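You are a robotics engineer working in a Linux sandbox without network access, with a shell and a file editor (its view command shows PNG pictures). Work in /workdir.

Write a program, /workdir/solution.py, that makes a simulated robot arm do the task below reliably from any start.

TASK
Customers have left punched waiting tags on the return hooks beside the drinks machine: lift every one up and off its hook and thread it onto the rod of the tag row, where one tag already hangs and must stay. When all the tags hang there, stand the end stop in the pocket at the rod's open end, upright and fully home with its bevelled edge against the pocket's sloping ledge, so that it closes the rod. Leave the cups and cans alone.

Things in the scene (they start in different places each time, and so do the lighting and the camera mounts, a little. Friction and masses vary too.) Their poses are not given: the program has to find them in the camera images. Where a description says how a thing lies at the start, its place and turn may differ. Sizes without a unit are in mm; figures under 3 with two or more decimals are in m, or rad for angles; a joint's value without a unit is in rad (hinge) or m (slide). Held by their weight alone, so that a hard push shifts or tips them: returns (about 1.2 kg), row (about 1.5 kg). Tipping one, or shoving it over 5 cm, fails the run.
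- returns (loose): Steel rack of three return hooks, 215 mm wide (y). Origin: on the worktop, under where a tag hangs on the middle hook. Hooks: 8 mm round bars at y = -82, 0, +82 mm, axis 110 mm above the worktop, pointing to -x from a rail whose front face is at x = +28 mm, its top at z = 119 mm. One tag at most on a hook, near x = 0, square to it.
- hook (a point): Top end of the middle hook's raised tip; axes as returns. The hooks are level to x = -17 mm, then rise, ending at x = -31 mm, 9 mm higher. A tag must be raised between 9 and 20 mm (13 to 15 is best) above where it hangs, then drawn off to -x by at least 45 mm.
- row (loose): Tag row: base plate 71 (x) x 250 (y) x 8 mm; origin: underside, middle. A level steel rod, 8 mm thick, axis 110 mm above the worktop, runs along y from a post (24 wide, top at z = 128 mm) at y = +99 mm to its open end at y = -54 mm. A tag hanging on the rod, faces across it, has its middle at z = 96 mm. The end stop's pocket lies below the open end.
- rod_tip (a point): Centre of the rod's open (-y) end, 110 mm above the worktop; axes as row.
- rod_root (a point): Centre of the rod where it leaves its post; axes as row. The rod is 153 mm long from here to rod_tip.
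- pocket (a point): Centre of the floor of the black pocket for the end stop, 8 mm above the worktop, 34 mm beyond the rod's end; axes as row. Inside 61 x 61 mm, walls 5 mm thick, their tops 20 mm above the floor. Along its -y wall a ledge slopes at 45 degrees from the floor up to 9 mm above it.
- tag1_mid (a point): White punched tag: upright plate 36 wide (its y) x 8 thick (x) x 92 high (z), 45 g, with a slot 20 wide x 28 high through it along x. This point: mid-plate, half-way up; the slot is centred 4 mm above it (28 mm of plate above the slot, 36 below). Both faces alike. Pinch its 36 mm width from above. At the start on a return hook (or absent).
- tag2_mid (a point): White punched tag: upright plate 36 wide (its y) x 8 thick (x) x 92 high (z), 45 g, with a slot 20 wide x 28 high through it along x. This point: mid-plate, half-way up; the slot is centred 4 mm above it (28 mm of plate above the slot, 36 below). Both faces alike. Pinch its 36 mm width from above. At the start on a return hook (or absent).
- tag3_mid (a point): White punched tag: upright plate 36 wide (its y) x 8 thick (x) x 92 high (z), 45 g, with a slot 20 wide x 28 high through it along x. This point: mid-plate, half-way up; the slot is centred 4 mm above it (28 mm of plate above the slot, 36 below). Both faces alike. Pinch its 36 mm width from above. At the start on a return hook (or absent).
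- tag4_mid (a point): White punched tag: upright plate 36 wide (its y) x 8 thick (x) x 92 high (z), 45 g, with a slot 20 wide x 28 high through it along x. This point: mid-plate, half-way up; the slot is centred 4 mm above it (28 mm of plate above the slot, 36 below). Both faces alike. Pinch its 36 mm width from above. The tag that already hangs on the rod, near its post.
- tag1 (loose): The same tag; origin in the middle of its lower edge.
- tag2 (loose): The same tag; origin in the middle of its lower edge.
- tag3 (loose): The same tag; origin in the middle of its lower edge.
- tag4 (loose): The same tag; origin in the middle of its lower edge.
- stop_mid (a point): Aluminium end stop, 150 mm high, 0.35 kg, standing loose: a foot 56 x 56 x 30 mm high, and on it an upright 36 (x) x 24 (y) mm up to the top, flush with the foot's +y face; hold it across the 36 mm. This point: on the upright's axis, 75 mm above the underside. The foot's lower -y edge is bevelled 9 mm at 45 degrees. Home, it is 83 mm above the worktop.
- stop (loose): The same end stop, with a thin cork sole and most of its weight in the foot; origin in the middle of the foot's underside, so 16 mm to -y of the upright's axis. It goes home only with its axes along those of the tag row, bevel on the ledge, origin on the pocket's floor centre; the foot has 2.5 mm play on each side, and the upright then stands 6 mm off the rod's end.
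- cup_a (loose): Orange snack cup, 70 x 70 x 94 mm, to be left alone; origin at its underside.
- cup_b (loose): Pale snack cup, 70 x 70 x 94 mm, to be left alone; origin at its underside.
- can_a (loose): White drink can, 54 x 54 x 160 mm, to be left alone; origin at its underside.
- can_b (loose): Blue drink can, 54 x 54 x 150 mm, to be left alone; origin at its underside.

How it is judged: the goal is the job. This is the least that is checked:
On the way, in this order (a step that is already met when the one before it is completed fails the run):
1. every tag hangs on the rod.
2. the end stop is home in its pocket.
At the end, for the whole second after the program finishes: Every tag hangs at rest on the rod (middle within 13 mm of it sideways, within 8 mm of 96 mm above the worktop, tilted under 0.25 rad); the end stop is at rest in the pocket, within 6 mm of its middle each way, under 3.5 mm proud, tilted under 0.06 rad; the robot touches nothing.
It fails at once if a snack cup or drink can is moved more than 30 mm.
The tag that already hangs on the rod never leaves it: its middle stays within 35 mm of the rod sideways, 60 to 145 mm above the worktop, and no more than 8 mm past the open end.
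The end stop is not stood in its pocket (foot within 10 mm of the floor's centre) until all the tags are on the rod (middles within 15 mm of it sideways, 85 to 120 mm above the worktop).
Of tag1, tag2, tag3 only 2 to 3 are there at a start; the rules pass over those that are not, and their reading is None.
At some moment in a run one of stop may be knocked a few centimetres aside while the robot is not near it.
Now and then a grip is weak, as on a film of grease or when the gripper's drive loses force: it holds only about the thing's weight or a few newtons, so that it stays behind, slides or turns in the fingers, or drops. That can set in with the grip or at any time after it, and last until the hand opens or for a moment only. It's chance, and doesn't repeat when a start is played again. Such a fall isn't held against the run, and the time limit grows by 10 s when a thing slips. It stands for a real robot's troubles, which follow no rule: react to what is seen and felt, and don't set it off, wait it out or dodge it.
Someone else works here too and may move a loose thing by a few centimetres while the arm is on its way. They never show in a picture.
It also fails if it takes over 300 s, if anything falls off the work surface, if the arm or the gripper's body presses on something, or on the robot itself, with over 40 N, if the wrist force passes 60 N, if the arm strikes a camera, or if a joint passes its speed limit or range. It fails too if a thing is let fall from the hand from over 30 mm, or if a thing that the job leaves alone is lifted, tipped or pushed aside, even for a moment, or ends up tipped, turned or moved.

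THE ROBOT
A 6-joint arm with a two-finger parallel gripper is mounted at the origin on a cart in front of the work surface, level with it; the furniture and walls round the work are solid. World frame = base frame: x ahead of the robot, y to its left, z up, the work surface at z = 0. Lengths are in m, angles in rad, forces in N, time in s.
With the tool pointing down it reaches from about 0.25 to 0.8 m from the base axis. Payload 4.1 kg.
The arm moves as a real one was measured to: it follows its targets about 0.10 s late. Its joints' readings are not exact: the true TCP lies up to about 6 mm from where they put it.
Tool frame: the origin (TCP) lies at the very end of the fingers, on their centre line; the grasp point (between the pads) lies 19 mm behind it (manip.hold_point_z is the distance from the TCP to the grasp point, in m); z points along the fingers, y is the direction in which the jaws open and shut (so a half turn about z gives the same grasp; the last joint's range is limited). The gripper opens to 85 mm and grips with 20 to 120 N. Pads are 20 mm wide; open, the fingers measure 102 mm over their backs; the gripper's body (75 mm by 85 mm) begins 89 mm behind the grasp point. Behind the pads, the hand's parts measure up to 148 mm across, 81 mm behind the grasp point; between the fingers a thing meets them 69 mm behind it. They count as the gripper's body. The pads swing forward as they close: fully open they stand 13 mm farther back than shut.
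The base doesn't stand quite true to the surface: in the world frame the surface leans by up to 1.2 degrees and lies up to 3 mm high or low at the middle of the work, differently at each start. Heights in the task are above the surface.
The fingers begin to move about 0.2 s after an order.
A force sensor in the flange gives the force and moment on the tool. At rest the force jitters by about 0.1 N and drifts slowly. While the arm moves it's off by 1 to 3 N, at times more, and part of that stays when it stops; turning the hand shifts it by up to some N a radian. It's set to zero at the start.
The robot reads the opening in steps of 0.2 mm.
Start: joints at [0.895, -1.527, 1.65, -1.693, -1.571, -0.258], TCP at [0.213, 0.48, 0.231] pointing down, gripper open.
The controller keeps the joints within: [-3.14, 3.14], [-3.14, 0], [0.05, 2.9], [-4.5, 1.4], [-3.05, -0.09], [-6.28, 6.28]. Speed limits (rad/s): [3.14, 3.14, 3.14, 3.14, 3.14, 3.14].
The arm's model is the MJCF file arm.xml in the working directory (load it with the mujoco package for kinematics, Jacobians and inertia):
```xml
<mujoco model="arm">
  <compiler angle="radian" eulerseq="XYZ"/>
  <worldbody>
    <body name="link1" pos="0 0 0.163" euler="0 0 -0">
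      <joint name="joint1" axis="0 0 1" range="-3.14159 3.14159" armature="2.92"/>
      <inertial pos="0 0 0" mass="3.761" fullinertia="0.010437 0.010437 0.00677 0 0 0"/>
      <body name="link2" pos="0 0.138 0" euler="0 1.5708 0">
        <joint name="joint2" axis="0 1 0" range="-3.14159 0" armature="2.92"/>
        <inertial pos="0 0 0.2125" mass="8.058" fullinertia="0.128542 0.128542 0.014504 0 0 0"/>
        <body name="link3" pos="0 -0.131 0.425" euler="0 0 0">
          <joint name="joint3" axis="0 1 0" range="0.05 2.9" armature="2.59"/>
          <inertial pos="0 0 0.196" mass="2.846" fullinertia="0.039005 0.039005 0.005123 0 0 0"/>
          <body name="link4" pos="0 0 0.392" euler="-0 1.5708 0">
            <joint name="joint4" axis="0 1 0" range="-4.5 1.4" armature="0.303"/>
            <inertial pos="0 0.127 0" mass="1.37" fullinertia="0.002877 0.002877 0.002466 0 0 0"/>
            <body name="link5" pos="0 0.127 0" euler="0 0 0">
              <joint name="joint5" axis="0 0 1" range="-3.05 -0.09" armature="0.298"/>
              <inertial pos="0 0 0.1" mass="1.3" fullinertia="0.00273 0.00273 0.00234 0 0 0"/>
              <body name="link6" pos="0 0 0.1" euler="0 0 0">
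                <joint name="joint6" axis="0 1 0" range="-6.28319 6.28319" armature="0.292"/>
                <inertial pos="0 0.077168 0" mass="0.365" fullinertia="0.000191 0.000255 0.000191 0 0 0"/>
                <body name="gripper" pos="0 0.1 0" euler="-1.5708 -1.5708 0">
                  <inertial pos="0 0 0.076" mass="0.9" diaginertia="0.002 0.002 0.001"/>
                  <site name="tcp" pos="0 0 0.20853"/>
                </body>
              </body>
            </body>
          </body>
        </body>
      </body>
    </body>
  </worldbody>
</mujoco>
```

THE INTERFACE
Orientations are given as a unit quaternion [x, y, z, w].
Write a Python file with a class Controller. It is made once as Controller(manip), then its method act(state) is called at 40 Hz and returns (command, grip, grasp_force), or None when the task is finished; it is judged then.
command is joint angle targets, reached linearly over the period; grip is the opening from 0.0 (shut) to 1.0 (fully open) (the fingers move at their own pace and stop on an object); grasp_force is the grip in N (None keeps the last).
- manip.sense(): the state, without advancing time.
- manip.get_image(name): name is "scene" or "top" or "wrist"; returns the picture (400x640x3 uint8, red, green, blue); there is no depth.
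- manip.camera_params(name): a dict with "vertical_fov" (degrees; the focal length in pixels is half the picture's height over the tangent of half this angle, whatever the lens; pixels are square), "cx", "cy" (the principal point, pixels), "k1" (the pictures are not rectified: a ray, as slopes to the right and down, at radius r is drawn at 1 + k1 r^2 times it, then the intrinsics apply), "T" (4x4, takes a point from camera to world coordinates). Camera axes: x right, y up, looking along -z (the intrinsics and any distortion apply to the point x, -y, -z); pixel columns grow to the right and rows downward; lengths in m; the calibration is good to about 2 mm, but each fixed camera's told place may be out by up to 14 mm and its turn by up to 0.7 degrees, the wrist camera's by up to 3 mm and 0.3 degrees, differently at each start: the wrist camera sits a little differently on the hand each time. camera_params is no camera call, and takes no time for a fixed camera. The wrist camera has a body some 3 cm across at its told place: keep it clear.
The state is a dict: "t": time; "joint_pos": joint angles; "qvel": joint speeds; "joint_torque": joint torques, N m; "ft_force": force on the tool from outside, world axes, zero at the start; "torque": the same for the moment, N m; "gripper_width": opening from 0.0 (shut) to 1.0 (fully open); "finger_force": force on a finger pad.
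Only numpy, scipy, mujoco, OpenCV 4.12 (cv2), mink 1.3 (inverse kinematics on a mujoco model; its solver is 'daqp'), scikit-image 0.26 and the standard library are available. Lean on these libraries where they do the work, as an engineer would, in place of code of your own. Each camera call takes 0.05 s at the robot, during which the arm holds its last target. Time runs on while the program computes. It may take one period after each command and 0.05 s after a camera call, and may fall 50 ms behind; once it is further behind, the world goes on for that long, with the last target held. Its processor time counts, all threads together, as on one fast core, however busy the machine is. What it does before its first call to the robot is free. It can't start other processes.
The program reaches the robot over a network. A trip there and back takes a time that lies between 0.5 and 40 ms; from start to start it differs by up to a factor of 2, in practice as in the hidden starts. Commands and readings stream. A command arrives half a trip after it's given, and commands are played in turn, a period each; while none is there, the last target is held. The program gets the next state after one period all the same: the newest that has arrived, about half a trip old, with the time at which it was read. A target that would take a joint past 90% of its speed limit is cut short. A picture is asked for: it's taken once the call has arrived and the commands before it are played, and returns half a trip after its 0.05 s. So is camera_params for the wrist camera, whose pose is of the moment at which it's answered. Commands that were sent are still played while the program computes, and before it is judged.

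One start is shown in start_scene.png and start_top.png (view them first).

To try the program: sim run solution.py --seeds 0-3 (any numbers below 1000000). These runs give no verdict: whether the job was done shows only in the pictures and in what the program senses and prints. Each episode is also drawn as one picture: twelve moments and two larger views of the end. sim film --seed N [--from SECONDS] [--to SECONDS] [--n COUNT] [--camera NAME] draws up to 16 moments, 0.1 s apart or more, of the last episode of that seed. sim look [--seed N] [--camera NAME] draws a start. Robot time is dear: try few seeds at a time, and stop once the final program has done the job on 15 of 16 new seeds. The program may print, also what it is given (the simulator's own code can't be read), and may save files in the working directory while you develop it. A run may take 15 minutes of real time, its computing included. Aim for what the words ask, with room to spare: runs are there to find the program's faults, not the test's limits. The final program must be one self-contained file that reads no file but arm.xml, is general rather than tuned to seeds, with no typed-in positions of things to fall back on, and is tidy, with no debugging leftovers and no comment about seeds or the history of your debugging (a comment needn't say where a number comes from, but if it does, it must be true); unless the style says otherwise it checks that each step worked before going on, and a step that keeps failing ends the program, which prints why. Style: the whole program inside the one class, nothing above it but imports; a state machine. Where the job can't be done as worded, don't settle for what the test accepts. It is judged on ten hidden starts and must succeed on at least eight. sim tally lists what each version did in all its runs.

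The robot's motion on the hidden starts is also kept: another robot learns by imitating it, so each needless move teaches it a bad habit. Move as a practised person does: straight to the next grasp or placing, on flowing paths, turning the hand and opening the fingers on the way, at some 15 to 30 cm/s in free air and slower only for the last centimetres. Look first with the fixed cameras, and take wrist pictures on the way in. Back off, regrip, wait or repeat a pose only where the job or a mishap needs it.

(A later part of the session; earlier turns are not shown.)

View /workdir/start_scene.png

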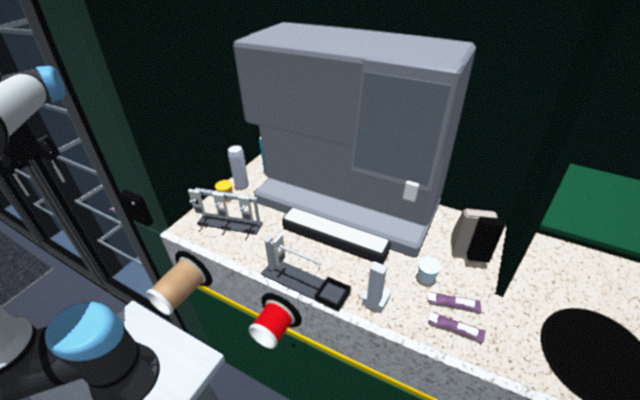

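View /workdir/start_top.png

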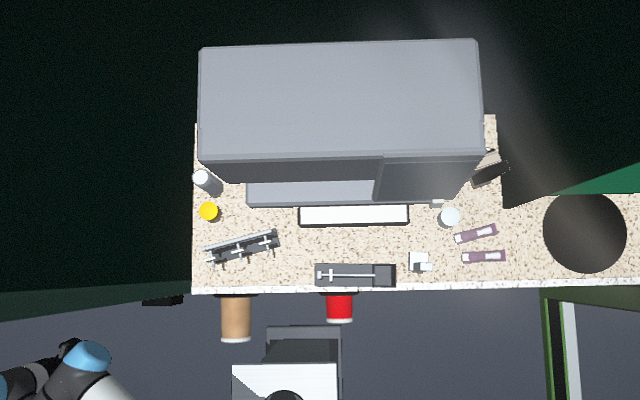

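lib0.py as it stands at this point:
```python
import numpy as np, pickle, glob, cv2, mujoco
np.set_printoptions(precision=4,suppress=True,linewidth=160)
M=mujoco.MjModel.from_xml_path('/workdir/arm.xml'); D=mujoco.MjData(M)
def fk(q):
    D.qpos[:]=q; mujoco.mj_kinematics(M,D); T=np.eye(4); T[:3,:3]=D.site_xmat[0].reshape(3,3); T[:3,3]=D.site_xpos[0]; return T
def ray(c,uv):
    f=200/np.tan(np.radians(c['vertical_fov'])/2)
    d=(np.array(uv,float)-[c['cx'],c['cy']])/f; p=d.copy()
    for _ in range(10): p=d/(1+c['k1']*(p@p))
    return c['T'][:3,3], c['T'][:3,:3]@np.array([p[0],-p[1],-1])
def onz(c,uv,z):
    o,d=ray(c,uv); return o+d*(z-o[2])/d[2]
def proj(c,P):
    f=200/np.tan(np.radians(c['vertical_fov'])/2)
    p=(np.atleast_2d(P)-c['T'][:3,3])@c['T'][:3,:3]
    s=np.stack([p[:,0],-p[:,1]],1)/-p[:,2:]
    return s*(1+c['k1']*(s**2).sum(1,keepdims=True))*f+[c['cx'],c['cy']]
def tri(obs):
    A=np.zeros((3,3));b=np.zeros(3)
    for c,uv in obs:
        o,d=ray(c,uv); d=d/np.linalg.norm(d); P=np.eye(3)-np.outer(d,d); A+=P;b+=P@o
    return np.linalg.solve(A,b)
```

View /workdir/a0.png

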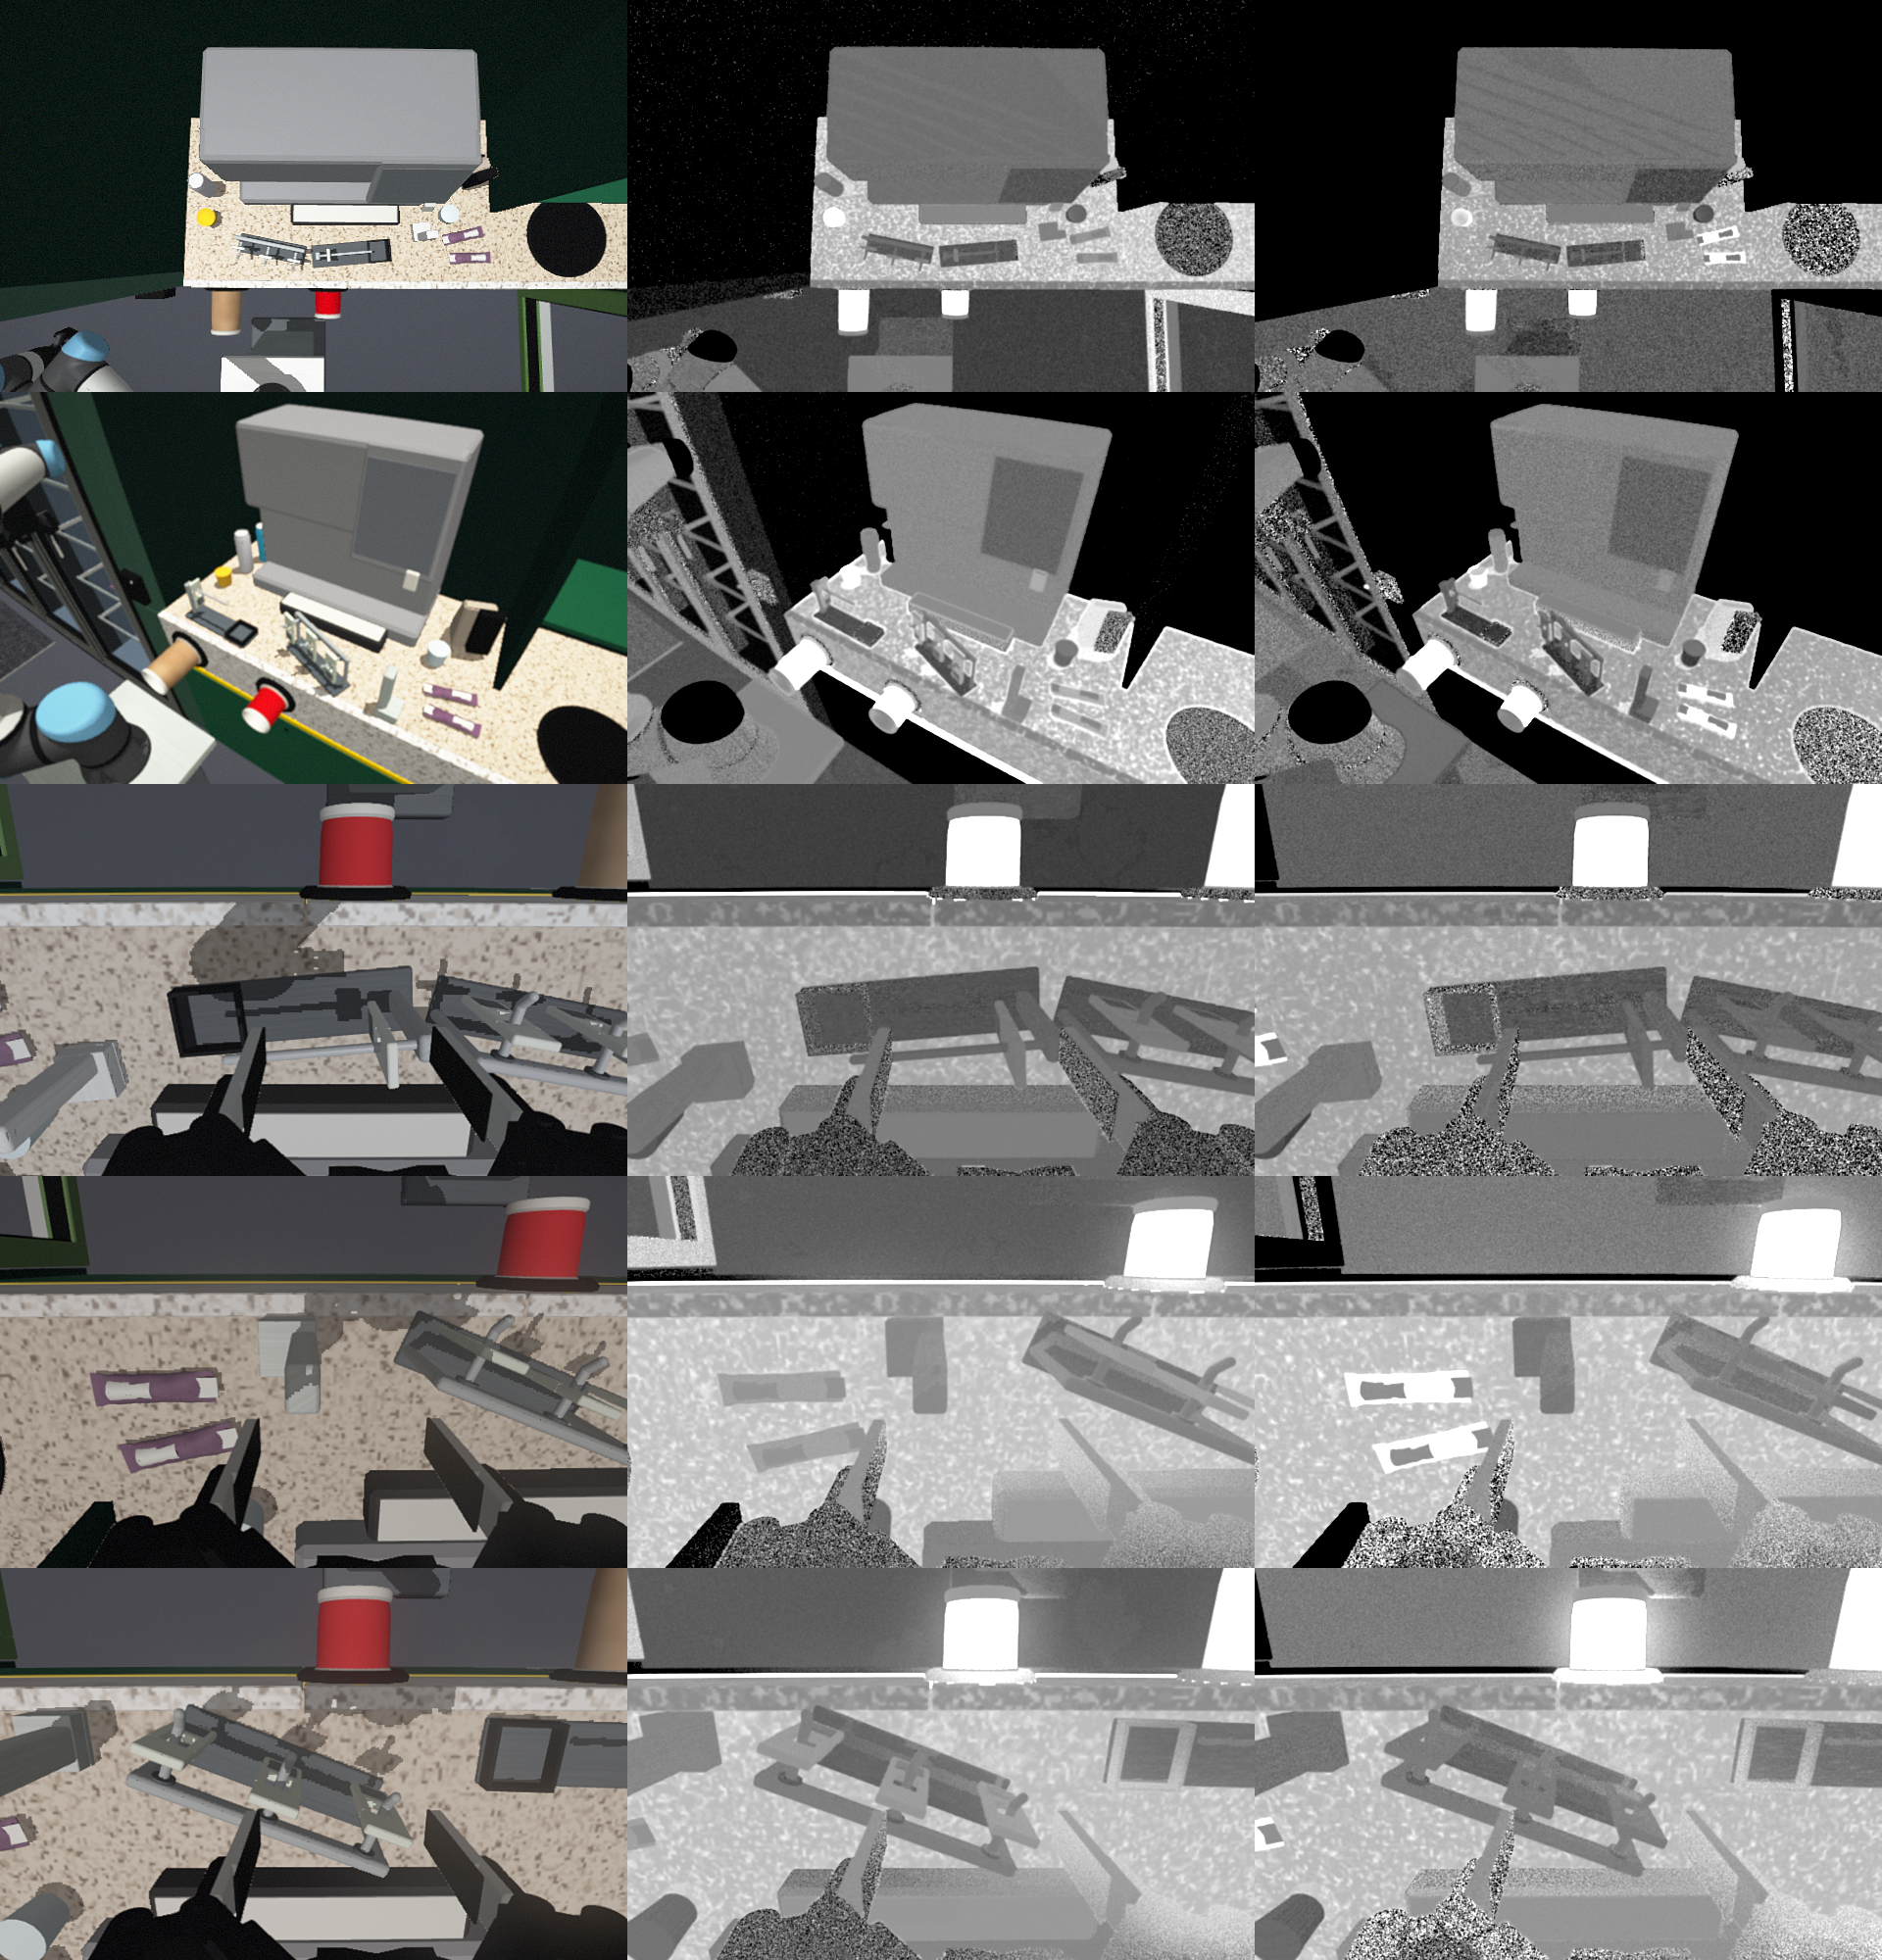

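```bash
cd /workdir; python3 -c "
from lib0 import *
print(mujoco.mj_multiRay.__doc__)
d=pickle.load(open(sorted(glob.glob('data/p1*'))[0],'rb'))
L=d['log']
for st,q,p,g in L[95:130:2]+L[130:185:3]: print(round(st['t'],3), p[:3], (fk(st['joint_pos'])[:3,3]-p[:3])*1000, st['ft_force'], st['torque'])
for st,q,p,g in L[-115:-60]+L[-30:]: print(round(st['t'],3),g,round(st['gripper_width'],3),round(st['finger_force'],1), end=' | ')
S=d['shots']; print()
for s in S[3:8]:
  print(s['name'],(fk(s['a']['joint_pos'])[:3,3]-s['p'][:3])*1000,(fk(s['b']['joint_pos'])[:3,3]-s['p'][:3])*1000,(fk(s['e']['joint_pos'])[:3,3]-s['p'][:3])*1000,(np.linalg.inv(fk(s['e']['joint_pos']))@s['cam']['T'])[:3,3])
"

```

```text
mj_multiRay(m: mujoco._structs.MjModel, d: mujoco._structs.MjData, pnt: typing.Annotated[numpy.typing.NDArray[numpy.float64], "[3, 1]"], vec: typing.Annotated[numpy.typing.NDArray[numpy.float64], "[m, 1]"], geomgroup: typing.Annotated[numpy.typing.NDArray[numpy.uint8], "[6, 1]"] | None, flg_static: bool, bodyexclude: typing.SupportsInt | typing.SupportsIndex, geomid: typing.Annotated[numpy.typing.NDArray[numpy.int32], "[m, 1]", "flags.writeable"], dist: typing.Annotated[numpy.typing.NDArray[numpy.float64], "[m, 1]", "flags.writeable"], normal: typing.Annotated[numpy.typing.NDArray[numpy.float64], "[m, 1]", "flags.writeable"] | None, nray: typing.SupportsInt | typing.SupportsIndex, cutoff: typing.SupportsFloat | typing.SupportsIndex) -> None

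Intersect multiple rays emanating from a single point, compute normals if given. Similar semantics to mj_ray, but vec, normal and dist are arrays. Geoms further than cutoff are ignored.

2.642 [0.4148 0.0901 0.2025] [-25.942   17.5201   4.4492] [-2.0482 -0.1329 -0.3613] [-0.0492  0.0229  0.0151]
2.692 [0.4206 0.0863 0.2016] [-21.8946  14.748    3.6902] [-2.6186 -0.2037 -0.3909] [-0.0663  0.0227  0.0054]
2.742 [0.4249 0.0834 0.2009] [-17.6072  11.8163   2.9085] [-1.6015  0.932  -1.4828] [-0.0611 -0.0025  0.0066]
2.792 [0.4277 0.0815 0.2004] [-13.2875   8.8717   2.1059] [-1.5188  0.0971 -0.8079] [-0.0628  0.005   0.0135]
2.842 [0.4293 0.0805 0.2001] [-9.1891  6.0968  1.4242] [-1.9899 -0.5097 -0.2102] [-0.081   0.0111  0.0115]
2.892 [0.4299 0.0801 0.2   ] [-5.6365  3.7001  0.7789] [-1.9171 -0.9887  0.1928] [-0.0761 -0.0099 -0.0015]
2.942 [0.43 0.08 0.2 ] [-2.8806  1.8516  0.3347] [-1.2527  0.3483 -0.0751] [-0.0585  0.003   0.0114]
2.992 [0.43 0.08 0.2 ] [-1.2447  0.7551  0.0542] [-2.3943 -0.3486 -0.2786] [-0.0319  0.0374  0.0157]
3.042 [0.43 0.08 0.2 ] [-0.4706  0.232   0.0162] [-2.3541  0.3415  0.0043] [-0.0242  0.0432  0.0007]
3.092 [0.43 0.08 0.2 ] [-0.1524  0.0552 -0.0334] [-2.1341  0.6945 -0.2025] [-0.0089  0.0704 -0.001 ]
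3.142 [0.43 0.08 0.2 ] [-0.0439  0.0036 -0.0184] [-2.1646  0.2056 -0.2891] [-0.0093  0.0716  0.0178]
3.192 [0.43 0.08 0.2 ] [-0.0103  0.0005 -0.0188] [-2.2092  0.0563 -0.4394] [-0.013   0.0807  0.0118]
3.242 [0.43 0.08 0.2 ] [-0.0214  0.0095 -0.0212] [-2.4594  0.3055 -0.3192] [-0.0121  0.0799  0.0056]
3.292 [0.43 0.08 0.2 ] [-0.0049 -0.0101  0.0028] [-2.4822  0.2844 -0.3194] [-0.0129  0.0811 -0.0043]
3.458 [0.43   0.0799 0.2   ] [0.0101 0.0554 0.0276] [-2.4024  0.3359 -0.0905] [-0.0139  0.0867  0.0119]
3.508 [0.43   0.0796 0.1999] [-0.0026  0.3989  0.0899] [-2.3022  0.2299 -0.3929] [-0.0026  0.0983 -0.0018]
3.558 [0.43   0.0787 0.1997] [0.0036 1.2661 0.2559] [-2.4092  0.1812 -0.1717] [ 0.0026  0.0775 -0.0008]
3.608 [0.43   0.0771 0.1994] [0.009  2.6744 0.5389] [-2.5729  0.4264 -0.6486] [ 0.0066  0.0754 -0.    ]
3.633 [0.43   0.0761 0.1992] [-0.014   3.5701  0.698 ] [-2.6955  0.2057 -0.7846] [0.0115 0.0816 0.0007]
3.708 [0.43   0.0716 0.1983] [0.0116 6.7523 1.3627] [-2.5308  0.3216 -0.2144] [0.0556 0.0877 0.013 ]
3.783 [0.43   0.0652 0.197 ] [ 0.027  10.3644  2.1   ] [-2.4003  0.3079  0.4462] [ 0.0631  0.0903 -0.0041]
3.858 [0.43   0.0571 0.1954] [ 0.0332 13.8605  2.8165] [-2.3475  0.7232  0.1277] [0.0577 0.0862 0.0105]
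3.933 [0.43   0.0476 0.1935] [ 0.0063 16.9444  3.3813] [-3.1367  1.3087 -0.7773] [0.0608 0.1177 0.0116]
4.008 [0.43   0.0372 0.1914] [ 0.0453 19.2672  3.8601] [-2.3132  1.4982 -0.1341] [0.0559 0.0827 0.0032]
4.083 [0.43   0.0264 0.1893] [ 0.0496 20.6188  4.1382] [-2.0187 -0.3276  0.1448] [0.0299 0.0824 0.0024]
4.158 [0.43   0.0158 0.1872] [ 0.0623 20.9011  4.1908] [-2.2201 -1.2077 -0.3839] [0.0261 0.0903 0.0041]
4.233 [0.43   0.006  0.1852] [ 0.0721 20.0838  4.0051] [-2.4056 -0.6719  0.356 ] [-0.0201  0.0827  0.0079]
4.308 [ 0.43   -0.0027  0.1835] [ 0.0672 18.2196  3.6482] [-2.3014  0.3033 -0.6504] [-0.0181  0.0838 -0.0034]
4.383 [ 0.43   -0.0096  0.1821] [ 0.0773 15.4842  3.1339] [-3.6145  0.726  -0.3279] [-0.0338  0.098   0.0067]
4.458 [ 0.43   -0.0148  0.181 ] [ 0.0243 12.1812  2.4206] [-1.6641  0.4294 -0.4198] [-0.0505  0.0821 -0.006 ]
4.533 [ 0.43   -0.018   0.1804] [-0.0018  8.5454  1.6653] [-2.0632  0.694  -0.5845] [-0.0496  0.088   0.0066]
4.608 [ 0.43   -0.0196  0.1801] [0.002  5.059  0.9997] [-2.5569  0.3455 -0.0002] [-0.0515  0.1001 -0.0003]
4.683 [ 0.43 -0.02  0.18] [-0.0216  2.2372  0.4095] [-2.7935 -0.6334  0.3119] [-0.0382  0.0764  0.0094]
4.758 [ 0.43 -0.02  0.18] [-0.0242  0.6551  0.0959] [-2.3545 -0.0809 -0.3267] [-0.0382  0.0865  0.003 ]
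4.833 [ 0.43 -0.02  0.18] [-0.0149  0.1241  0.0086] [-2.4561  0.2324 -0.152 ] [-0.0068  0.0925  0.0026]
4.908 [ 0.43 -0.02  0.18] [ 0.002   0.0245 -0.0028] [-2.1814  0.3188 -0.3243] [-0.0082  0.1068 -0.005 ]
4.983 [ 0.43 -0.02  0.18] [ 0.0107 -0.013   0.0099] [-2.4014  0.5479 -0.3665] [-0.0029  0.0956 -0.0013]
19.017 1.0 1.001 0.0 | 19.042 1.0 1.001 0.0 | 19.067 1.0 1.001 0.0 | 19.092 0.75 1.001 0.0 | 19.117 0.75 1.001 0.0 | 19.142 0.75 1.001 0.0 | 19.167 0.75 1.001 0.0 | 19.192 0.75 1.001 0.0 | 19.217 0.75 1.001 0.0 | 19.242 0.75 1.001 0.0 | 19.267 0.75 1.001 0.0 | 19.292 0.75 1.001 0.0 | 19.317 0.75 1.001 0.0 | 19.342 0.75 0.983 0.0 | 19.367 0.75 0.944 0.0 | 19.392 0.75 0.901 0.0 | 19.417 0.75 0.858 0.0 | 19.442 0.75 0.815 0.0 | 19.467 0.75 0.769 0.0 | 19.492 0.75 0.754 0.0 | 19.517 0.75 0.75 0.0 | 19.542 0.75 0.75 0.0 | 19.567 0.75 0.75 0.0 | 19.592 0.75 0.75 0.0 | 19.617 0.75 0.75 0.0 | 19.642 0.75 0.75 0.0 | 19.667 0.75 0.75 0.0 | 19.692 0.75 0.75 0.0 | 19.717 0.75 0.75 0.0 | 19.742 0.75 0.75 0.0 | 19.767 0.75 0.75 0.0 | 19.792 0.6 0.75 0.0 | 19.933 0.6 0.75 0.0 | 19.958 0.6 0.75 0.0 | 19.983 0.6 0.75 0.0 | 20.008 0.6 0.75 0.0 | 20.033 0.6 0.75 0.0 | 20.058 0.6 0.75 0.0 | 20.083 0.6 0.75 0.0 | 20.108 0.6 0.75 0.0 | 20.133 0.6 0.75 0.0 | 20.158 0.6 0.734 0.0 | 20.183 0.6 0.695 0.0 | 20.208 0.6 0.652 0.0 | 20.233 0.6 0.613 0.0 | 20.258 0.6 0.602 0.0 | 20.283 0.6 0.6 0.0 | 20.308 0.6 0.6 0.0 | 20.333 0.6 0.6 0.0 | 20.358 0.6 0.6 0.0 | 20.383 0.6 0.6 0.0 | 20.408 0.6 0.6 0.0 | 20.433 0.6 0.6 0.0 | 20.458 0.6 0.6 0.0 | 20.483 0.6 0.6 0.0 | 21.375 0.42 0.42 0.0 | 21.4 0.42 0.42 0.0 | 21.425 0 0.42 0.0 | 21.567 0 0.42 0.0 | 21.592 0 0.42 0.0 | 21.617 0 0.42 0.0 | 21.642 0 0.42 0.0 | 21.667 0 0.42 0.0 | 21.692 0 0.42 0.0 | 21.717 0 0.42 0.0 | 21.742 0 0.42 0.0 | 21.767 0 0.42 0.0 | 21.792 0 0.403 0.0 | 21.817 0 0.364 0.0 | 21.842 0 0.321 0.0 | 21.867 0 0.277 0.0 | 21.892 0 0.234 0.0 | 21.917 0 0.191 0.0 | 21.942 0 0.145 0.0 | 21.967 0 0.102 0.0 | 21.992 0 0.058 0.0 | 22.017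 0 0.015 0.0 | 22.042 0 0.002 0.0 | 22.067 0 0.0 0.0 | 22.092 0 0.0 0.0 | 22.117 0 0.0 0.0 | 22.142 0 0.0 0.0 | 22.167 0 0.0 0.0 | 22.192 0 0.0 0.0 | 22.217 0 0.0 0.0 | 
still [0.0079 0.0037 0.0069] [-0.0108  0.0012 -0.0181] [ 0.0122 -0.0044  0.0029] [ 0.0823 -0.0189 -0.1883]
moving [ 0.3936 41.9786  0.0463] [ 0.2586 17.1358  0.0162] [ 0.1014 11.3483 -0.1226] [ 0.0822 -0.0189 -0.1884]
still [-0.0024 -0.0021  0.0017] [-0.0129 -0.002  -0.0091] [-0.0166 -0.0035 -0.0219] [ 0.0822 -0.0189 -0.1884]
moving [-1.4443 -0.0156 -1.4376] [-0.5689 -0.0174 -0.5847] [-0.3951 -0.0399 -0.3931] [ 0.0823 -0.0189 -0.1884]
still [0.0192 0.0064 0.0077] [0.009  0.0406 0.0002] [-0.001   0.0049  0.0081] [ 0.0822 -0.0189 -0.1883]
```

```bash
cd /workdir; cat > vis.py <<'E'
import itertools
import cv2
import mujoco
import numpy as np
from scipy.spatial.transform import Rotation

class Vision:
    TONES = {"counter": (0.0, 0.26), "plate": (-0.65, -0.10), "black": (-1.6, -0.03), "steel": (-0.05, -0.03),
             "white": (0.1, 0.04), "finger": (-0.5, 0.0), "hand": (np.nan, np.nan)}
    HOOK_Y = (0.082, 0.0, -0.082)
    DIM = dict(px0=-17, px1=45, py=107.5, pz=6, rx1=40, rz0=101, ry=107.5, rr=4, postx=34, posty=101, postr=5.5,
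               pr=2, tip=-50, ht=-31, hz=119, sr=4, tr=2, p1=115, por=4, ledge=-109.5, fx=11, ft=7, fr=1, fz=0)

    def shapes(self):
        g = self.DIM
        def box(x, y, z, radius, material):
            low, high = np.array([x, y, z], float).T / 1000
            return (low + high) / 2, (high - low) / 2, np.eye(3), radius / 1000, material, False
        def bar(start, end, radius, material):
            start, end, radius = np.array(start) / 1000, np.array(end) / 1000, radius / 1000
            turn = Rotation.align_vectors([end - start], [[0, 0, 1]])[0].as_matrix()
            return (start + end) / 2, radius + np.array([0, 0, np.linalg.norm(end - start) / 2]), turn, radius, material, True
        returns = [box((g['px0'], g['px1']), (-g['py'], g['py']), (0, g['pz']), g['pr'], "plate"),
                   box((28, g['rx1']), (-g['ry'], g['ry']), (g['rz0'], 119), g['rr'], "steel")]
        returns += [bar((g['postx'], y, 8), (g['postx'], y, 105), g['postr'], "steel") for y in (-g['posty'], g['posty'])]
        for y in (-82, 0, 82):
            returns += [bar((28, y, 110), (-17, y, 110), 4, "steel"), bar((-17, y, 110), (g['ht'], y, g['hz']), 4, "steel")]
        row = [box((-35.5, 35.5), (-125, 125), (0, 8), g['pr'], "plate"),
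               box((-12, 12), (99, g['p1']), (0, 128), g['por'], "steel"),
               bar((0, 99, 110), (0, g['tip'], 110), 4, "steel"),
               box((-35.5, -30.5), (-123.5, -52.5), (8, 28), 1, "black"),
               box((30.5, 35.5), (-123.5, -52.5), (8, 28), 1, "black"),
               box((-35.5, 35.5), (-57.5, -52.5), (8, 28), 1, "black"),
               box((-35.5, 35.5), (-123.5, -118.5), (8, 28), 1, "black"),
               box((-30.5, 30.5), (-118.5, g['ledge']), (8, 8.5), 0, "black")]
        stop = [box((-28, 28), (-28, 28), (9, 30), 0, "steel"), box((-28, 28), (-19, 28), (0, 9), 0, "steel"),
                box((-18, 18), (4, 28), (25, 150), g['sr'], "steel")]
        r = g['tr']
        tag = [box((-4, 4), (-18, 18), (18, 46), r, "white"), box((-4, 4), (-18, 18), (-46, -10), r, "white"),
               box((-4, 4), (-18, -10), (-14, 22), r, "white"), box((-4, 4), (10, 18), (-14, 22), r, "white")]
        shapes = {"returns": returns, "row": row, "stop": stop, **{f"tag{i}": tag for i in range(4)}}
        for name, side in (("left", -1), ("right", 1)):
            span = lambda a, b: sorted((side * a, side * b))
            shapes[name] = [box((-g['fx'], g['fx']), span(0, 1), (-38, g['fz']), 0, "black"),
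                            box((-g['fx'], g['fx']), span(1, g['ft']), (-38, g['fz']), 0, "finger"),
                            box((-12, 14), span(0, 15), (-56, -38), 0, "hand"),
                            box((-20, 21), span(-2, 38), (-110, -50), 0, "hand"),
                            box((-20, 21), span(-14, 55), (-110, -68), 0, "hand")]
        shapes["palm"] = [box((-38, 38), (-75, 75), (-170, -102), 0, "hand")]
        return shapes

    def build_scene(self):
        spec = mujoco.MjSpec()
        self.edges, tones = {}, []
        for name, parts in self.shapes().items():
            body = spec.worldbody.add_body(name=name, mocap=True)
            samples = []
            for centre, half, turn, radius, material, is_bar in parts:
                body.add_geom(type=mujoco.mjtGeom.mjGEOM_CAPSULE if is_bar else mujoco.mjtGeom.mjGEOM_BOX,
                              size=[radius, half[2] - radius, 0] if is_bar else half, pos=centre,
                              quat=Rotation.from_matrix(turn).as_quat(scalar_first=True))
                core = half - radius
                for i, s1, s2 in itertools.product(range(3), (-1, 1), (-1, 1)):
                    j, k = (i + 1) % 3, (i + 2) % 3
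                    along, n1, n2 = turn[:, i], s1 * turn[:, j], s2 * turn[:, k]
                    count = int(np.ceil(2 * core[i] / (0.005 if core[i] > 0.04 else 0.003) + 1e-6))
                    if material != "hand":
                        for u in (np.arange(count) + 0.5) / count * 2 - 1:
                            point = centre + u * core[i] * along + core[j] * n1 + core[k] * n2
                            samples.append([*point, *along, *n1, *n2, radius, is_bar, len(tones)])
                tones.append(self.TONES[material])
            self.edges[name] = np.array(samples)
        self.tones = np.array(tones + [self.TONES["counter"]])
        self.scene = spec.compile()
        self.scene_data = mujoco.MjData(self.scene)
        self.poses = {}

    @staticmethod
    def frame(position=(0, 0, 0), yaw=0.0, pitch=0.0, roll=0.0):
        pose = np.eye(4)
        pose[:3, :3] = Rotation.from_euler("ZYX", [yaw, pitch, roll]).as_matrix()
        pose[:3, 3] = position
        return pose

    def make_view(self, image, camera, pose, hand, width):
        logs = np.log(cv2.GaussianBlur(image.astype(np.float32), (0, 0), 0.7) + 15)
        features = cv2.transform(logs, np.array([[1 / 3, 1 / 3, 1 / 3], [2, -1, -1]]) / [[0.5], [0.15]])
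        focal = image.shape[0] / 2 / np.tan(np.radians(camera["vertical_fov"]) / 2)
        return {"image": image, "features": features, "pose": pose, "hand": hand, "width": width, "focal": focal,
                "centre": np.array([camera["cx"], camera["cy"]]), "k1": camera["k1"]}

    @staticmethod
    def project(view, points):
        local = (points - view["pose"][:3, 3]) @ view["pose"][:3, :3]
        slopes = local[..., :2] * [1, -1] / np.maximum(-local[..., 2:], 0.01)
        stretch = 1 + view["k1"] * np.minimum((slopes ** 2).sum(-1, keepdims=True), 3.0)
        return view["centre"] + view["focal"] * stretch * slopes

    def place_hand(self, hand, width):
        back = 0.05715 * (0.995 - np.sqrt(1 - (width / 0.1143 - 0.1) ** 2))
        self.poses["palm"] = hand
        self.poses["left"] = hand @ self.frame((0, -width / 2, -back))
        self.poses["right"] = hand @ self.frame((0, width / 2, -back))

    def outline(self, names, view):
        data = self.scene_data
        data.mocap_pos[:] = (0, 0, 50)
        for name, pose in self.poses.items():
            index = self.scene.body(name).mocapid[0]
            data.mocap_pos[index] = pose[:3, 3]
            mujoco.mju_mat2Quat(data.mocap_quat[index], pose[:3, :3].ravel())
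        mujoco.mj_kinematics(self.scene, data)
        mujoco.mj_comPos(self.scene, data)
        vectors = np.concatenate([self.edges[n][:, :12].reshape(-1, 4, 3) @ self.poses[n][:3, :3].T
                                  + np.outer([1, 0, 0, 0], self.poses[n][:3, 3]) for n in names])
        core, along, n1, n2 = vectors.transpose(1, 0, 2)
        radius, is_bar, geom = np.concatenate([self.edges[n][:, 12:] for n in names]).T
        eye = view["pose"][:3, 3]
        unit = lambda v: v / (np.linalg.norm(v, axis=-1, keepdims=True) + 1e-12)
        sight = unit(eye - core)
        a, b = (n1 * sight).sum(1), (n2 * sight).sum(1)
        crease = (np.minimum(a, b) > np.where(radius > 0, 0.12, 0)) & (is_bar == 0)
        outward = np.where(crease[:, None], n1 + n2, abs(b)[:, None] * n1 + abs(a)[:, None] * n2)
        points = core + radius[:, None] * unit(outward)
        pixels = self.project(view, points)
        inside = ((pixels > 4) & (pixels < np.array(view["image"].shape[1::-1]) - 5)).all(1)
        keep = (crease | (a * b < 0)) & inside
        points, pixels, radius, geom = points[keep], pixels[keep], radius[keep], geom[keep]
        along, across = along[keep], unit(np.cross(along, sight))[keep]
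        depth = np.linalg.norm(points - eye, axis=1)
        probe = (0.42 * radius * (1 - is_bar[keep]) + 1.0 * depth / view["focal"])[:, None] * across
        rays = unit(np.concatenate([points + probe, points - probe]) - eye)
        hit, reach, facing = np.zeros(len(rays), np.int32), np.zeros(len(rays)), np.zeros(rays.size)
        if len(rays):
            mujoco.mj_multiRay(self.scene, data, eye.copy(), rays.ravel(), None, True, -1, hit, reach, facing, len(rays), 10.0)
        tone = self.tones[hit]
        tone[:, 0] += np.where(hit < 0, 0, 0.6 * (np.clip(facing[2::3], 0, 1) - 1))
        hit, reach = hit.reshape(2, -1), reach.reshape(2, -1)
        contrast = (tone[:len(points)] - tone[len(points):]) / [0.5, 0.15]
        hidden = ((hit >= 0) & (hit != geom) & (reach < depth - 0.006)).any(0)
        strength = np.linalg.norm(contrast, axis=1)
        keep = (hit == geom).any(0) & ~hidden & (strength > 0.6)
        tangent = self.project(view, points + 0.001 * along) - pixels
        normal = unit(tangent[:, ::-1] * [1, -1])
        normal *= np.sign((normal * (self.project(view, points + probe) - pixels)).sum(1))[:, None]
        self.dbg_geom = geom[keep]
        return points[keep], normal[keep], contrast[keep] / strength[keep, None]

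    def find_edges(self, view, pixels, normal, contrast, span):
        steps = np.arange(-span - 2, span + 3)
        grid = (pixels[:, None] + steps[:, None] * normal[:, None]).astype(np.float32)
        side = (normal[:, None, ::-1] * [1, -1]).astype(np.float32)
        profile = sum(cv2.remap(view["features"], grid + k * side, None, cv2.INTER_LINEAR, borderMode=cv2.BORDER_REPLICATE)
                      for k in (-1, 0, 1)) / 3
        profile = np.einsum("nsc,nc->ns", profile, contrast)
        slope = profile[:, 2:] - profile[:, :-2]
        before, here, after = slope[:, :-2], slope[:, 1:-1], slope[:, 2:]
        peak = (here > before) & (here >= after) & (here > 0)
        offset = steps[2:-2] + 0.5 * (after - before) / np.maximum(2 * here - before - after, 1e-6) * peak
        return offset, peak * here ** 2 / (here ** 2 + 0.4 ** 2)

    def fit(self, names, view, freedom, spans=(10, 4), prior=None):
        """freedom: standard deviations (x, y, z, rx, ry, rz) in the first body's axes about the prior pose."""
        lead = names[0]
        prior = self.poses[lead].copy() if prior is None else prior
        freedom = np.array(freedom)
        score = count = 0
        for span in spans:
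            points, normal, contrast = self.outline(names, view)
            if len(points) < 12:
                return 0.0, 0
            pose = self.poses[lead]
            pixels = self.project(view, points)
            offset, weight = self.find_edges(view, pixels, normal, contrast, span)
            axes = pose[:3, :3].T
            motions = np.concatenate([np.broadcast_to(axes[:, None], (3, *points.shape)), np.cross(axes[:, None], points - pose[:3, 3])])
            jacobian = ((self.project(view, points + 1e-5 * motions) - pixels) * normal).sum(-1).T / 1e-5
            drift = np.linalg.inv(prior) @ pose
            drift = np.r_[drift[:3, 3], Rotation.from_matrix(drift[:3, :3]).as_rotvec()]
            step, rows = np.zeros(6), np.arange(len(points))
            for width in np.geomspace(span / 2, 0.9, 9):
                miss = offset - (jacobian @ step)[:, None]
                support = weight * np.exp(-0.5 * (miss / width) ** 2)
                best = support.argmax(1)
                weighted = jacobian.T * support[rows, best] / (1.5 * max(width, 1.0)) ** 2
                step = np.linalg.solve(weighted @ jacobian + np.diag(freedom ** -2.0),
                                       weighted @ offset[rows, best] - drift / freedom ** 2)
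            change = np.eye(4)
            change[:3, :3], change[:3, 3] = Rotation.from_rotvec(step[3:]).as_matrix(), step[:3]
            self.shift(names, pose @ change)
            score, count = support[rows, best].mean(), len(points)
            self.dbg = (pixels + normal * (jacobian @ step)[:, None], support[rows, best], miss[rows, best], normal, points)
        return score, count

    def shift(self, names, pose):
        change = pose @ np.linalg.inv(self.poses[names[0]])
        for name in names:
            self.poses[name] = change @ self.poses[name]
E
cat > t1.py <<'E'
from lib0 import *
from vis import Vision
import time
from scipy.spatial.transform import Rotation
V=Vision(); V.build_scene()
ds=[pickle.load(open(f,'rb')) for f in sorted(glob.glob('data/p1*'))]
def mk(k,i):
    s=ds[k]['shots'][i]; H=fk(s['e']['joint_pos']); w=s['e']['gripper_width']*.085
    v=V.make_view(s['im'],s['cam'],s['cam']['T'],H,w); V.place_hand(H,w); return v
def draw(v,dbgs,z=3):
    im=cv2.resize(v['image'][:,:,::-1],None,fx=z,fy=z,interpolation=cv2.INTER_CUBIC)
    for px,sup,*_ in dbgs:
        for p,s in zip(px,sup): cv2.circle(im,tuple(np.round(((p+.5)*z-.5)*8).astype(int)),12,(0,int(255*s),int(255*(1-s))),-1,cv2.LINE_AA,3)
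    return im
def desc(T): return np.r_[T[:3,3]*1000,np.degrees(Rotation.from_matrix(T[:3,:3]).as_euler('ZYX'))].round(1)
def guess(k,i,a,b,z):
    c=ds[k]['shots'][i]['cam']; return onz(c,a,z),onz(c,b,z)
if __name__=='__main__':
    A,B=guess(0,7,(220+441/3,50+122/3),(220+485/3,50+825/3),0.015); d=A-B
    V.poses['row']=V.frame((*((A+B)/2)[:2],0),np.arctan2(-d[0],d[1]))
    A,B=guess(0,2,(250+600/3,150/3),(250+438/3,565/3),0.142); d=A-B
    V.poses['returns']=V.frame((*B[:2],0),np.arctan2(-d[0],d[1]))
    for j,y in enumerate(V.HOOK_Y): V.poses[f'tag{j}']=V.poses['returns']@V.frame((0,y,.096))
    V.poses['tag3']=V.poses['row']@V.frame((0,.065,.096),np.pi/2)
    out=[]
    for i,names in [(7,['row','tag3']),(2,['returns','tag0','tag1','tag2'])]:
        v=mk(0,i); D=[]
        for n in names+['left','right']:
            t=time.time(); r=V.fit([n],v,[.01,.01,.005,.015,.015,.05] if n not in ('left','right') else [.002]*3+[1e-4]*3,(10,6,4)); print(n,r,desc(V.poses[n]),time.time()-t); D.append(V.dbg)
        out.append(draw(v,D)[:,450:1500])
    cv2.imwrite('a0.png',np.hstack(out))
    pickle.dump(V.poses,open('poses0.pkl','wb'))
E
python3 t1.py
```

View /workdir/a0.png

```text
row (np.float64(0.576481790817315), 251) [ 471.3 -247.5    2.7    4.9    0.4   -0.5] 0.00867915153503418
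tag3 (np.float64(0.1118071745491811), 93) [ 463.8 -186.9   95.5   96.3    0.     0. ] 0.007881879806518555
left (np.float64(0.6200450895176142), 42) [ 388.2 -212.5  214.1   90.    -0.   180. ] 0.004261016845703125
right (np.float64(0.6889250326226094), 40) [ 474.  -212.1  214.5   90.    -0.   180. ] 0.004173994064331055
returns (np.float64(0.13749724822354956), 317) [467.1   5.8  -1.8 -16.1  -1.1  -0.2] 0.009044647216796875
tag0 (np.float64(0.5574852714765086), 99) [484.5  86.  102.2 -12.6   0.3  -0.2] 0.0045888423919677734
tag1 (np.float64(0.5100185456637939), 98) [459.2   7.5 100.4 -13.2   0.6   0.3] 0.004441022872924805
tag2 (np.float64(0.10583278875444163), 53) [430.9 -70.9  95.7 -17.9   0.   -0. ] 0.004338979721069336
left (np.float64(0.8679549709785037), 42) [388.2 -22.5 194.4  90.    0.  180. ] 0.003706693649291992
right (np.float64(0.7365910362411412), 40) [474.1 -22.2 194.5  90.    0.  180. ] 0.004267692565917969
```

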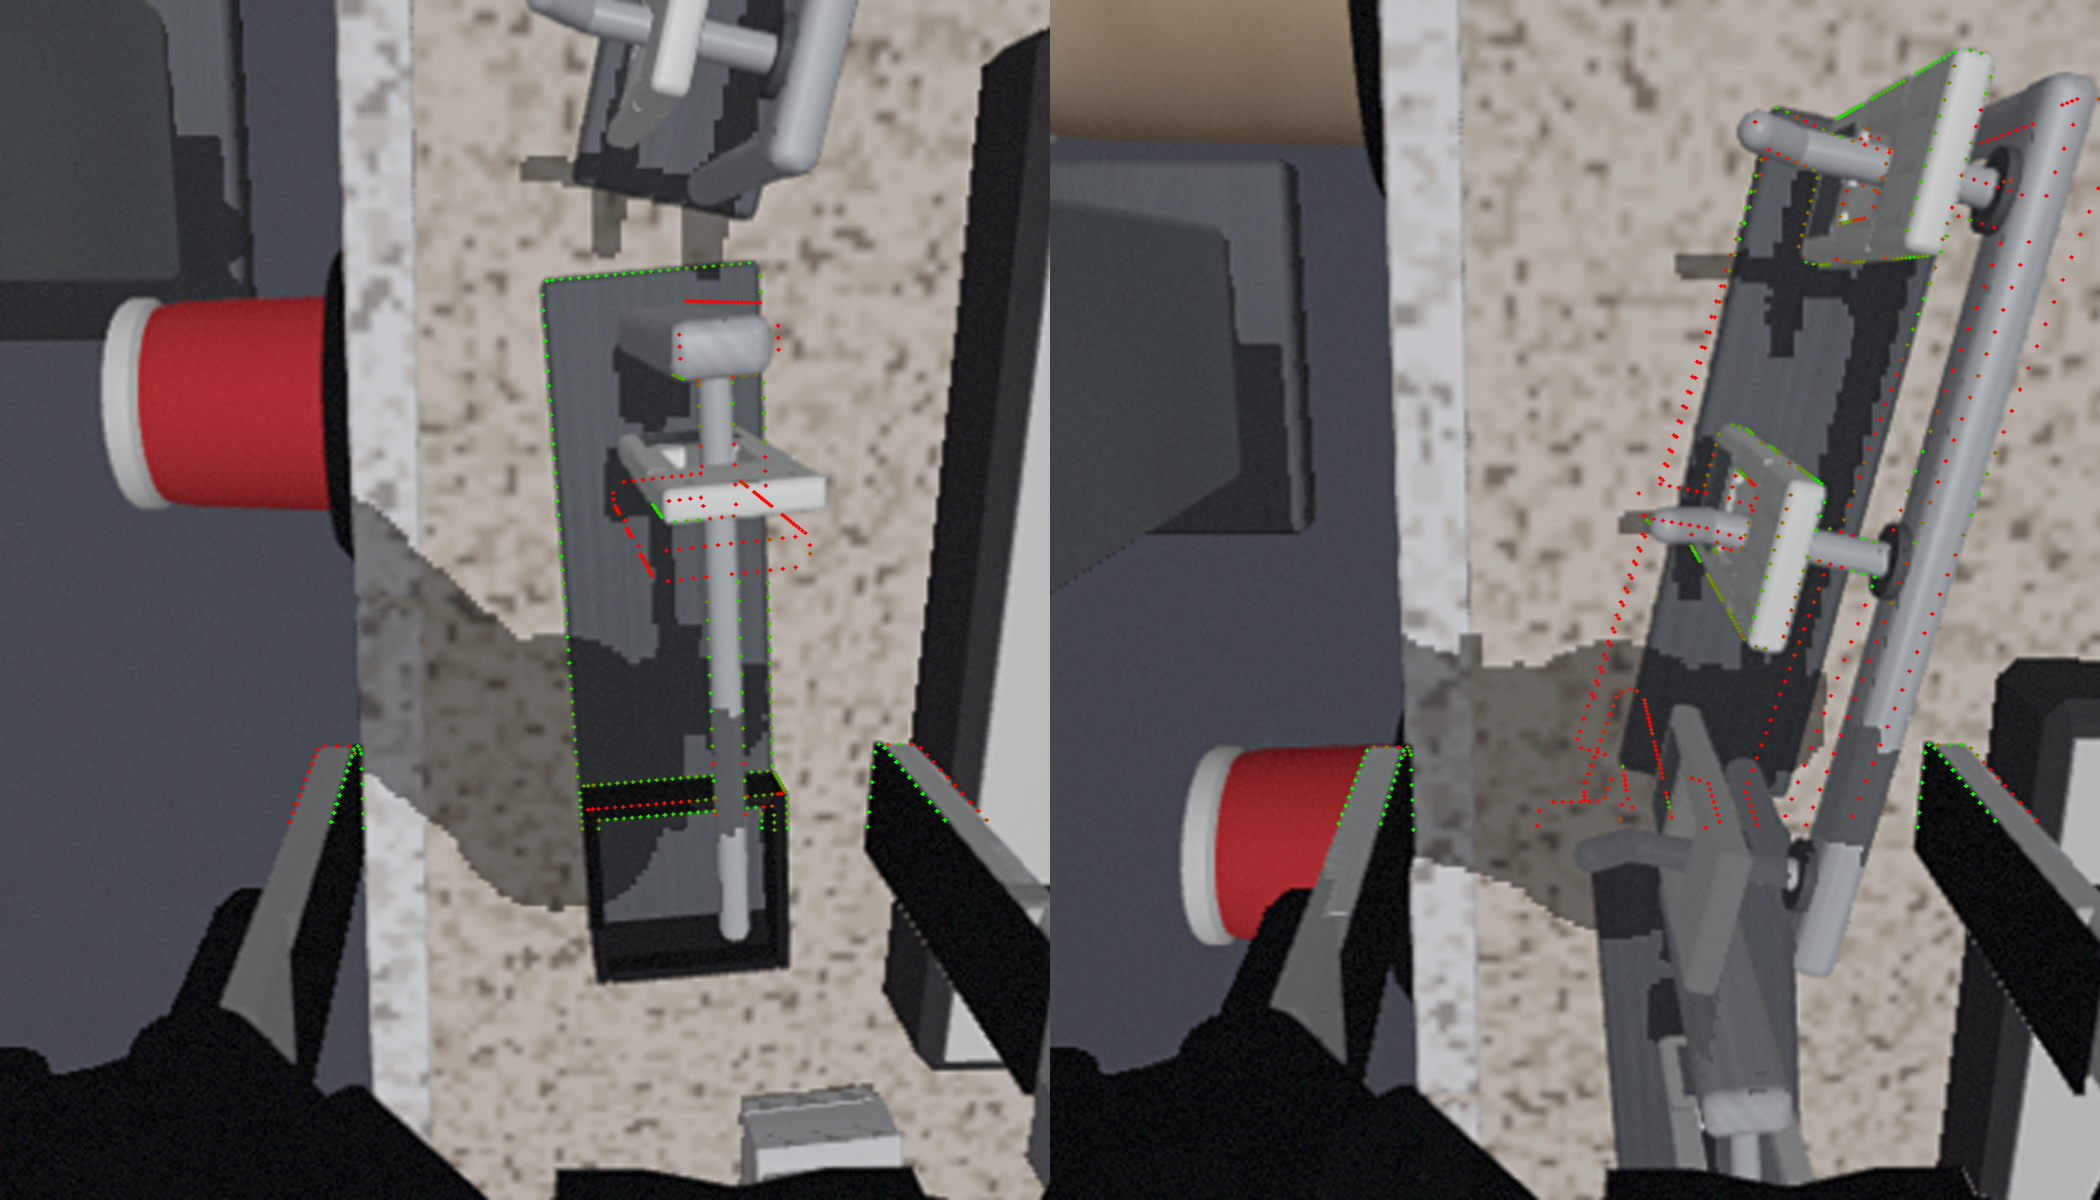

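```bash
cd /workdir; python3 - <<'E'
import re
s=open('vis.py').read()
s=s.replace('''        shapes["palm"] = [box((-38, 38), (-75, 75), (-170, -102), 0, "hand")]\n''','').replace('''        self.poses["palm"] = hand\n''','')
s=s.replace('''box((-12, 14), span(0, 15), (-56, -38), 0, "hand"),
                            box((-20, 21), span(-2, 38), (-110, -50), 0, "hand"),
                            box((-20, 21), span(-14, 55), (-110, -68), 0, "hand")]''','''box((-12, 14), span(0, 16), (-56, -38), 0, "hand"),
                            box((-20, 21), span(-2, 30), (-100, -52), 0, "hand"),
                            box((-20, 21), span(-14, 30), (-100, -72), 0, "hand")]''')
s+='''
    def search(self, names, view, reach, turns, step, keep=3):
        """Best poses on a grid of shifts along the first body's x and y and turns about its z."""
        start = self.poses[names[0]].copy()
        blur = 0.5 * step * view["focal"] / np.linalg.norm(view["pose"][:3, 3] - start[:3, 3])
        smooth = cv2.GaussianBlur(view["features"], (0, 0), max(blur, 0.6))
        gradient = np.dstack([cv2.Sobel(smooth, -1, 1, 0), cv2.Sobel(smooth, -1, 0, 1)]) * max(blur, 1.0) / 4
        axes = [np.arange(-np.round(r / step), np.round(r / step) + 1) * step for r in reach]
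        shifts = np.stack(np.meshgrid(*axes, indexing="ij"), -1).reshape(-1, 2) @ start[:3, :2].T
        found = []
        for turn in turns:
            pose = start @ self.frame(yaw=turn)
            self.shift(names, pose)
            points, normal, contrast = (a[::1 + len(a) // 130] for a in self.outline(names, view))
            if len(points) < 12:
                continue
            pixels = self.project(view, points + shifts[:, None]).astype(np.float32)
            weights = (normal[:, :, None] * contrast[:, None]).reshape(-1, 4).astype(np.float32)
            response = np.maximum(np.einsum("snc,nc->sn", cv2.remap(gradient, pixels, None, cv2.INTER_LINEAR), weights), 0) ** 2
            score = (response / (response + 0.4 ** 2)).mean(1)
            pose[:3, 3] += shifts[score.argmax()]
            found.append((score.max(), pose))
        self.shift(names, start)
        return sorted(found, key=lambda item: -item[0])[:keep]
'''
open('vis.py','w').write(s)
E
python3 - <<'E'
from t1 import *
c=ds[0]['shots'][2]['cam']
T=np.linalg.inv(V.frame((.4592,.0075,.004),np.radians(-13)))
for n,(u,v),z in [('pl',(425,108),.01),('pl',(270,768),.01),('pl',(437,795),.01),('rail end',(722,75),.119),('rail in',(545,600),.112),('rail out',(605,600),.119),('hooktip',(408,130),.123),('hooktip',(318,524),.123)]:
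    print(n,(T@np.r_[onz(c,(250+u/3,v/3),z),1])[:3]*1000)
E
```

```text
pl [ -4.8402 107.1483   6.    ]
pl [   1.4793 -108.0365    6.    ]
pl [  60.5669 -104.9312    6.    ]
rail end [ 36.3516 107.7178 115.    ]
rail in [ 37.2925  -8.7799 108.    ]
rail out [ 48.2031  -4.2545 115.    ]
hooktip [-24.1747  81.9745 119.    ]
hooktip [-21.4403  -1.1984 119.    ]
```

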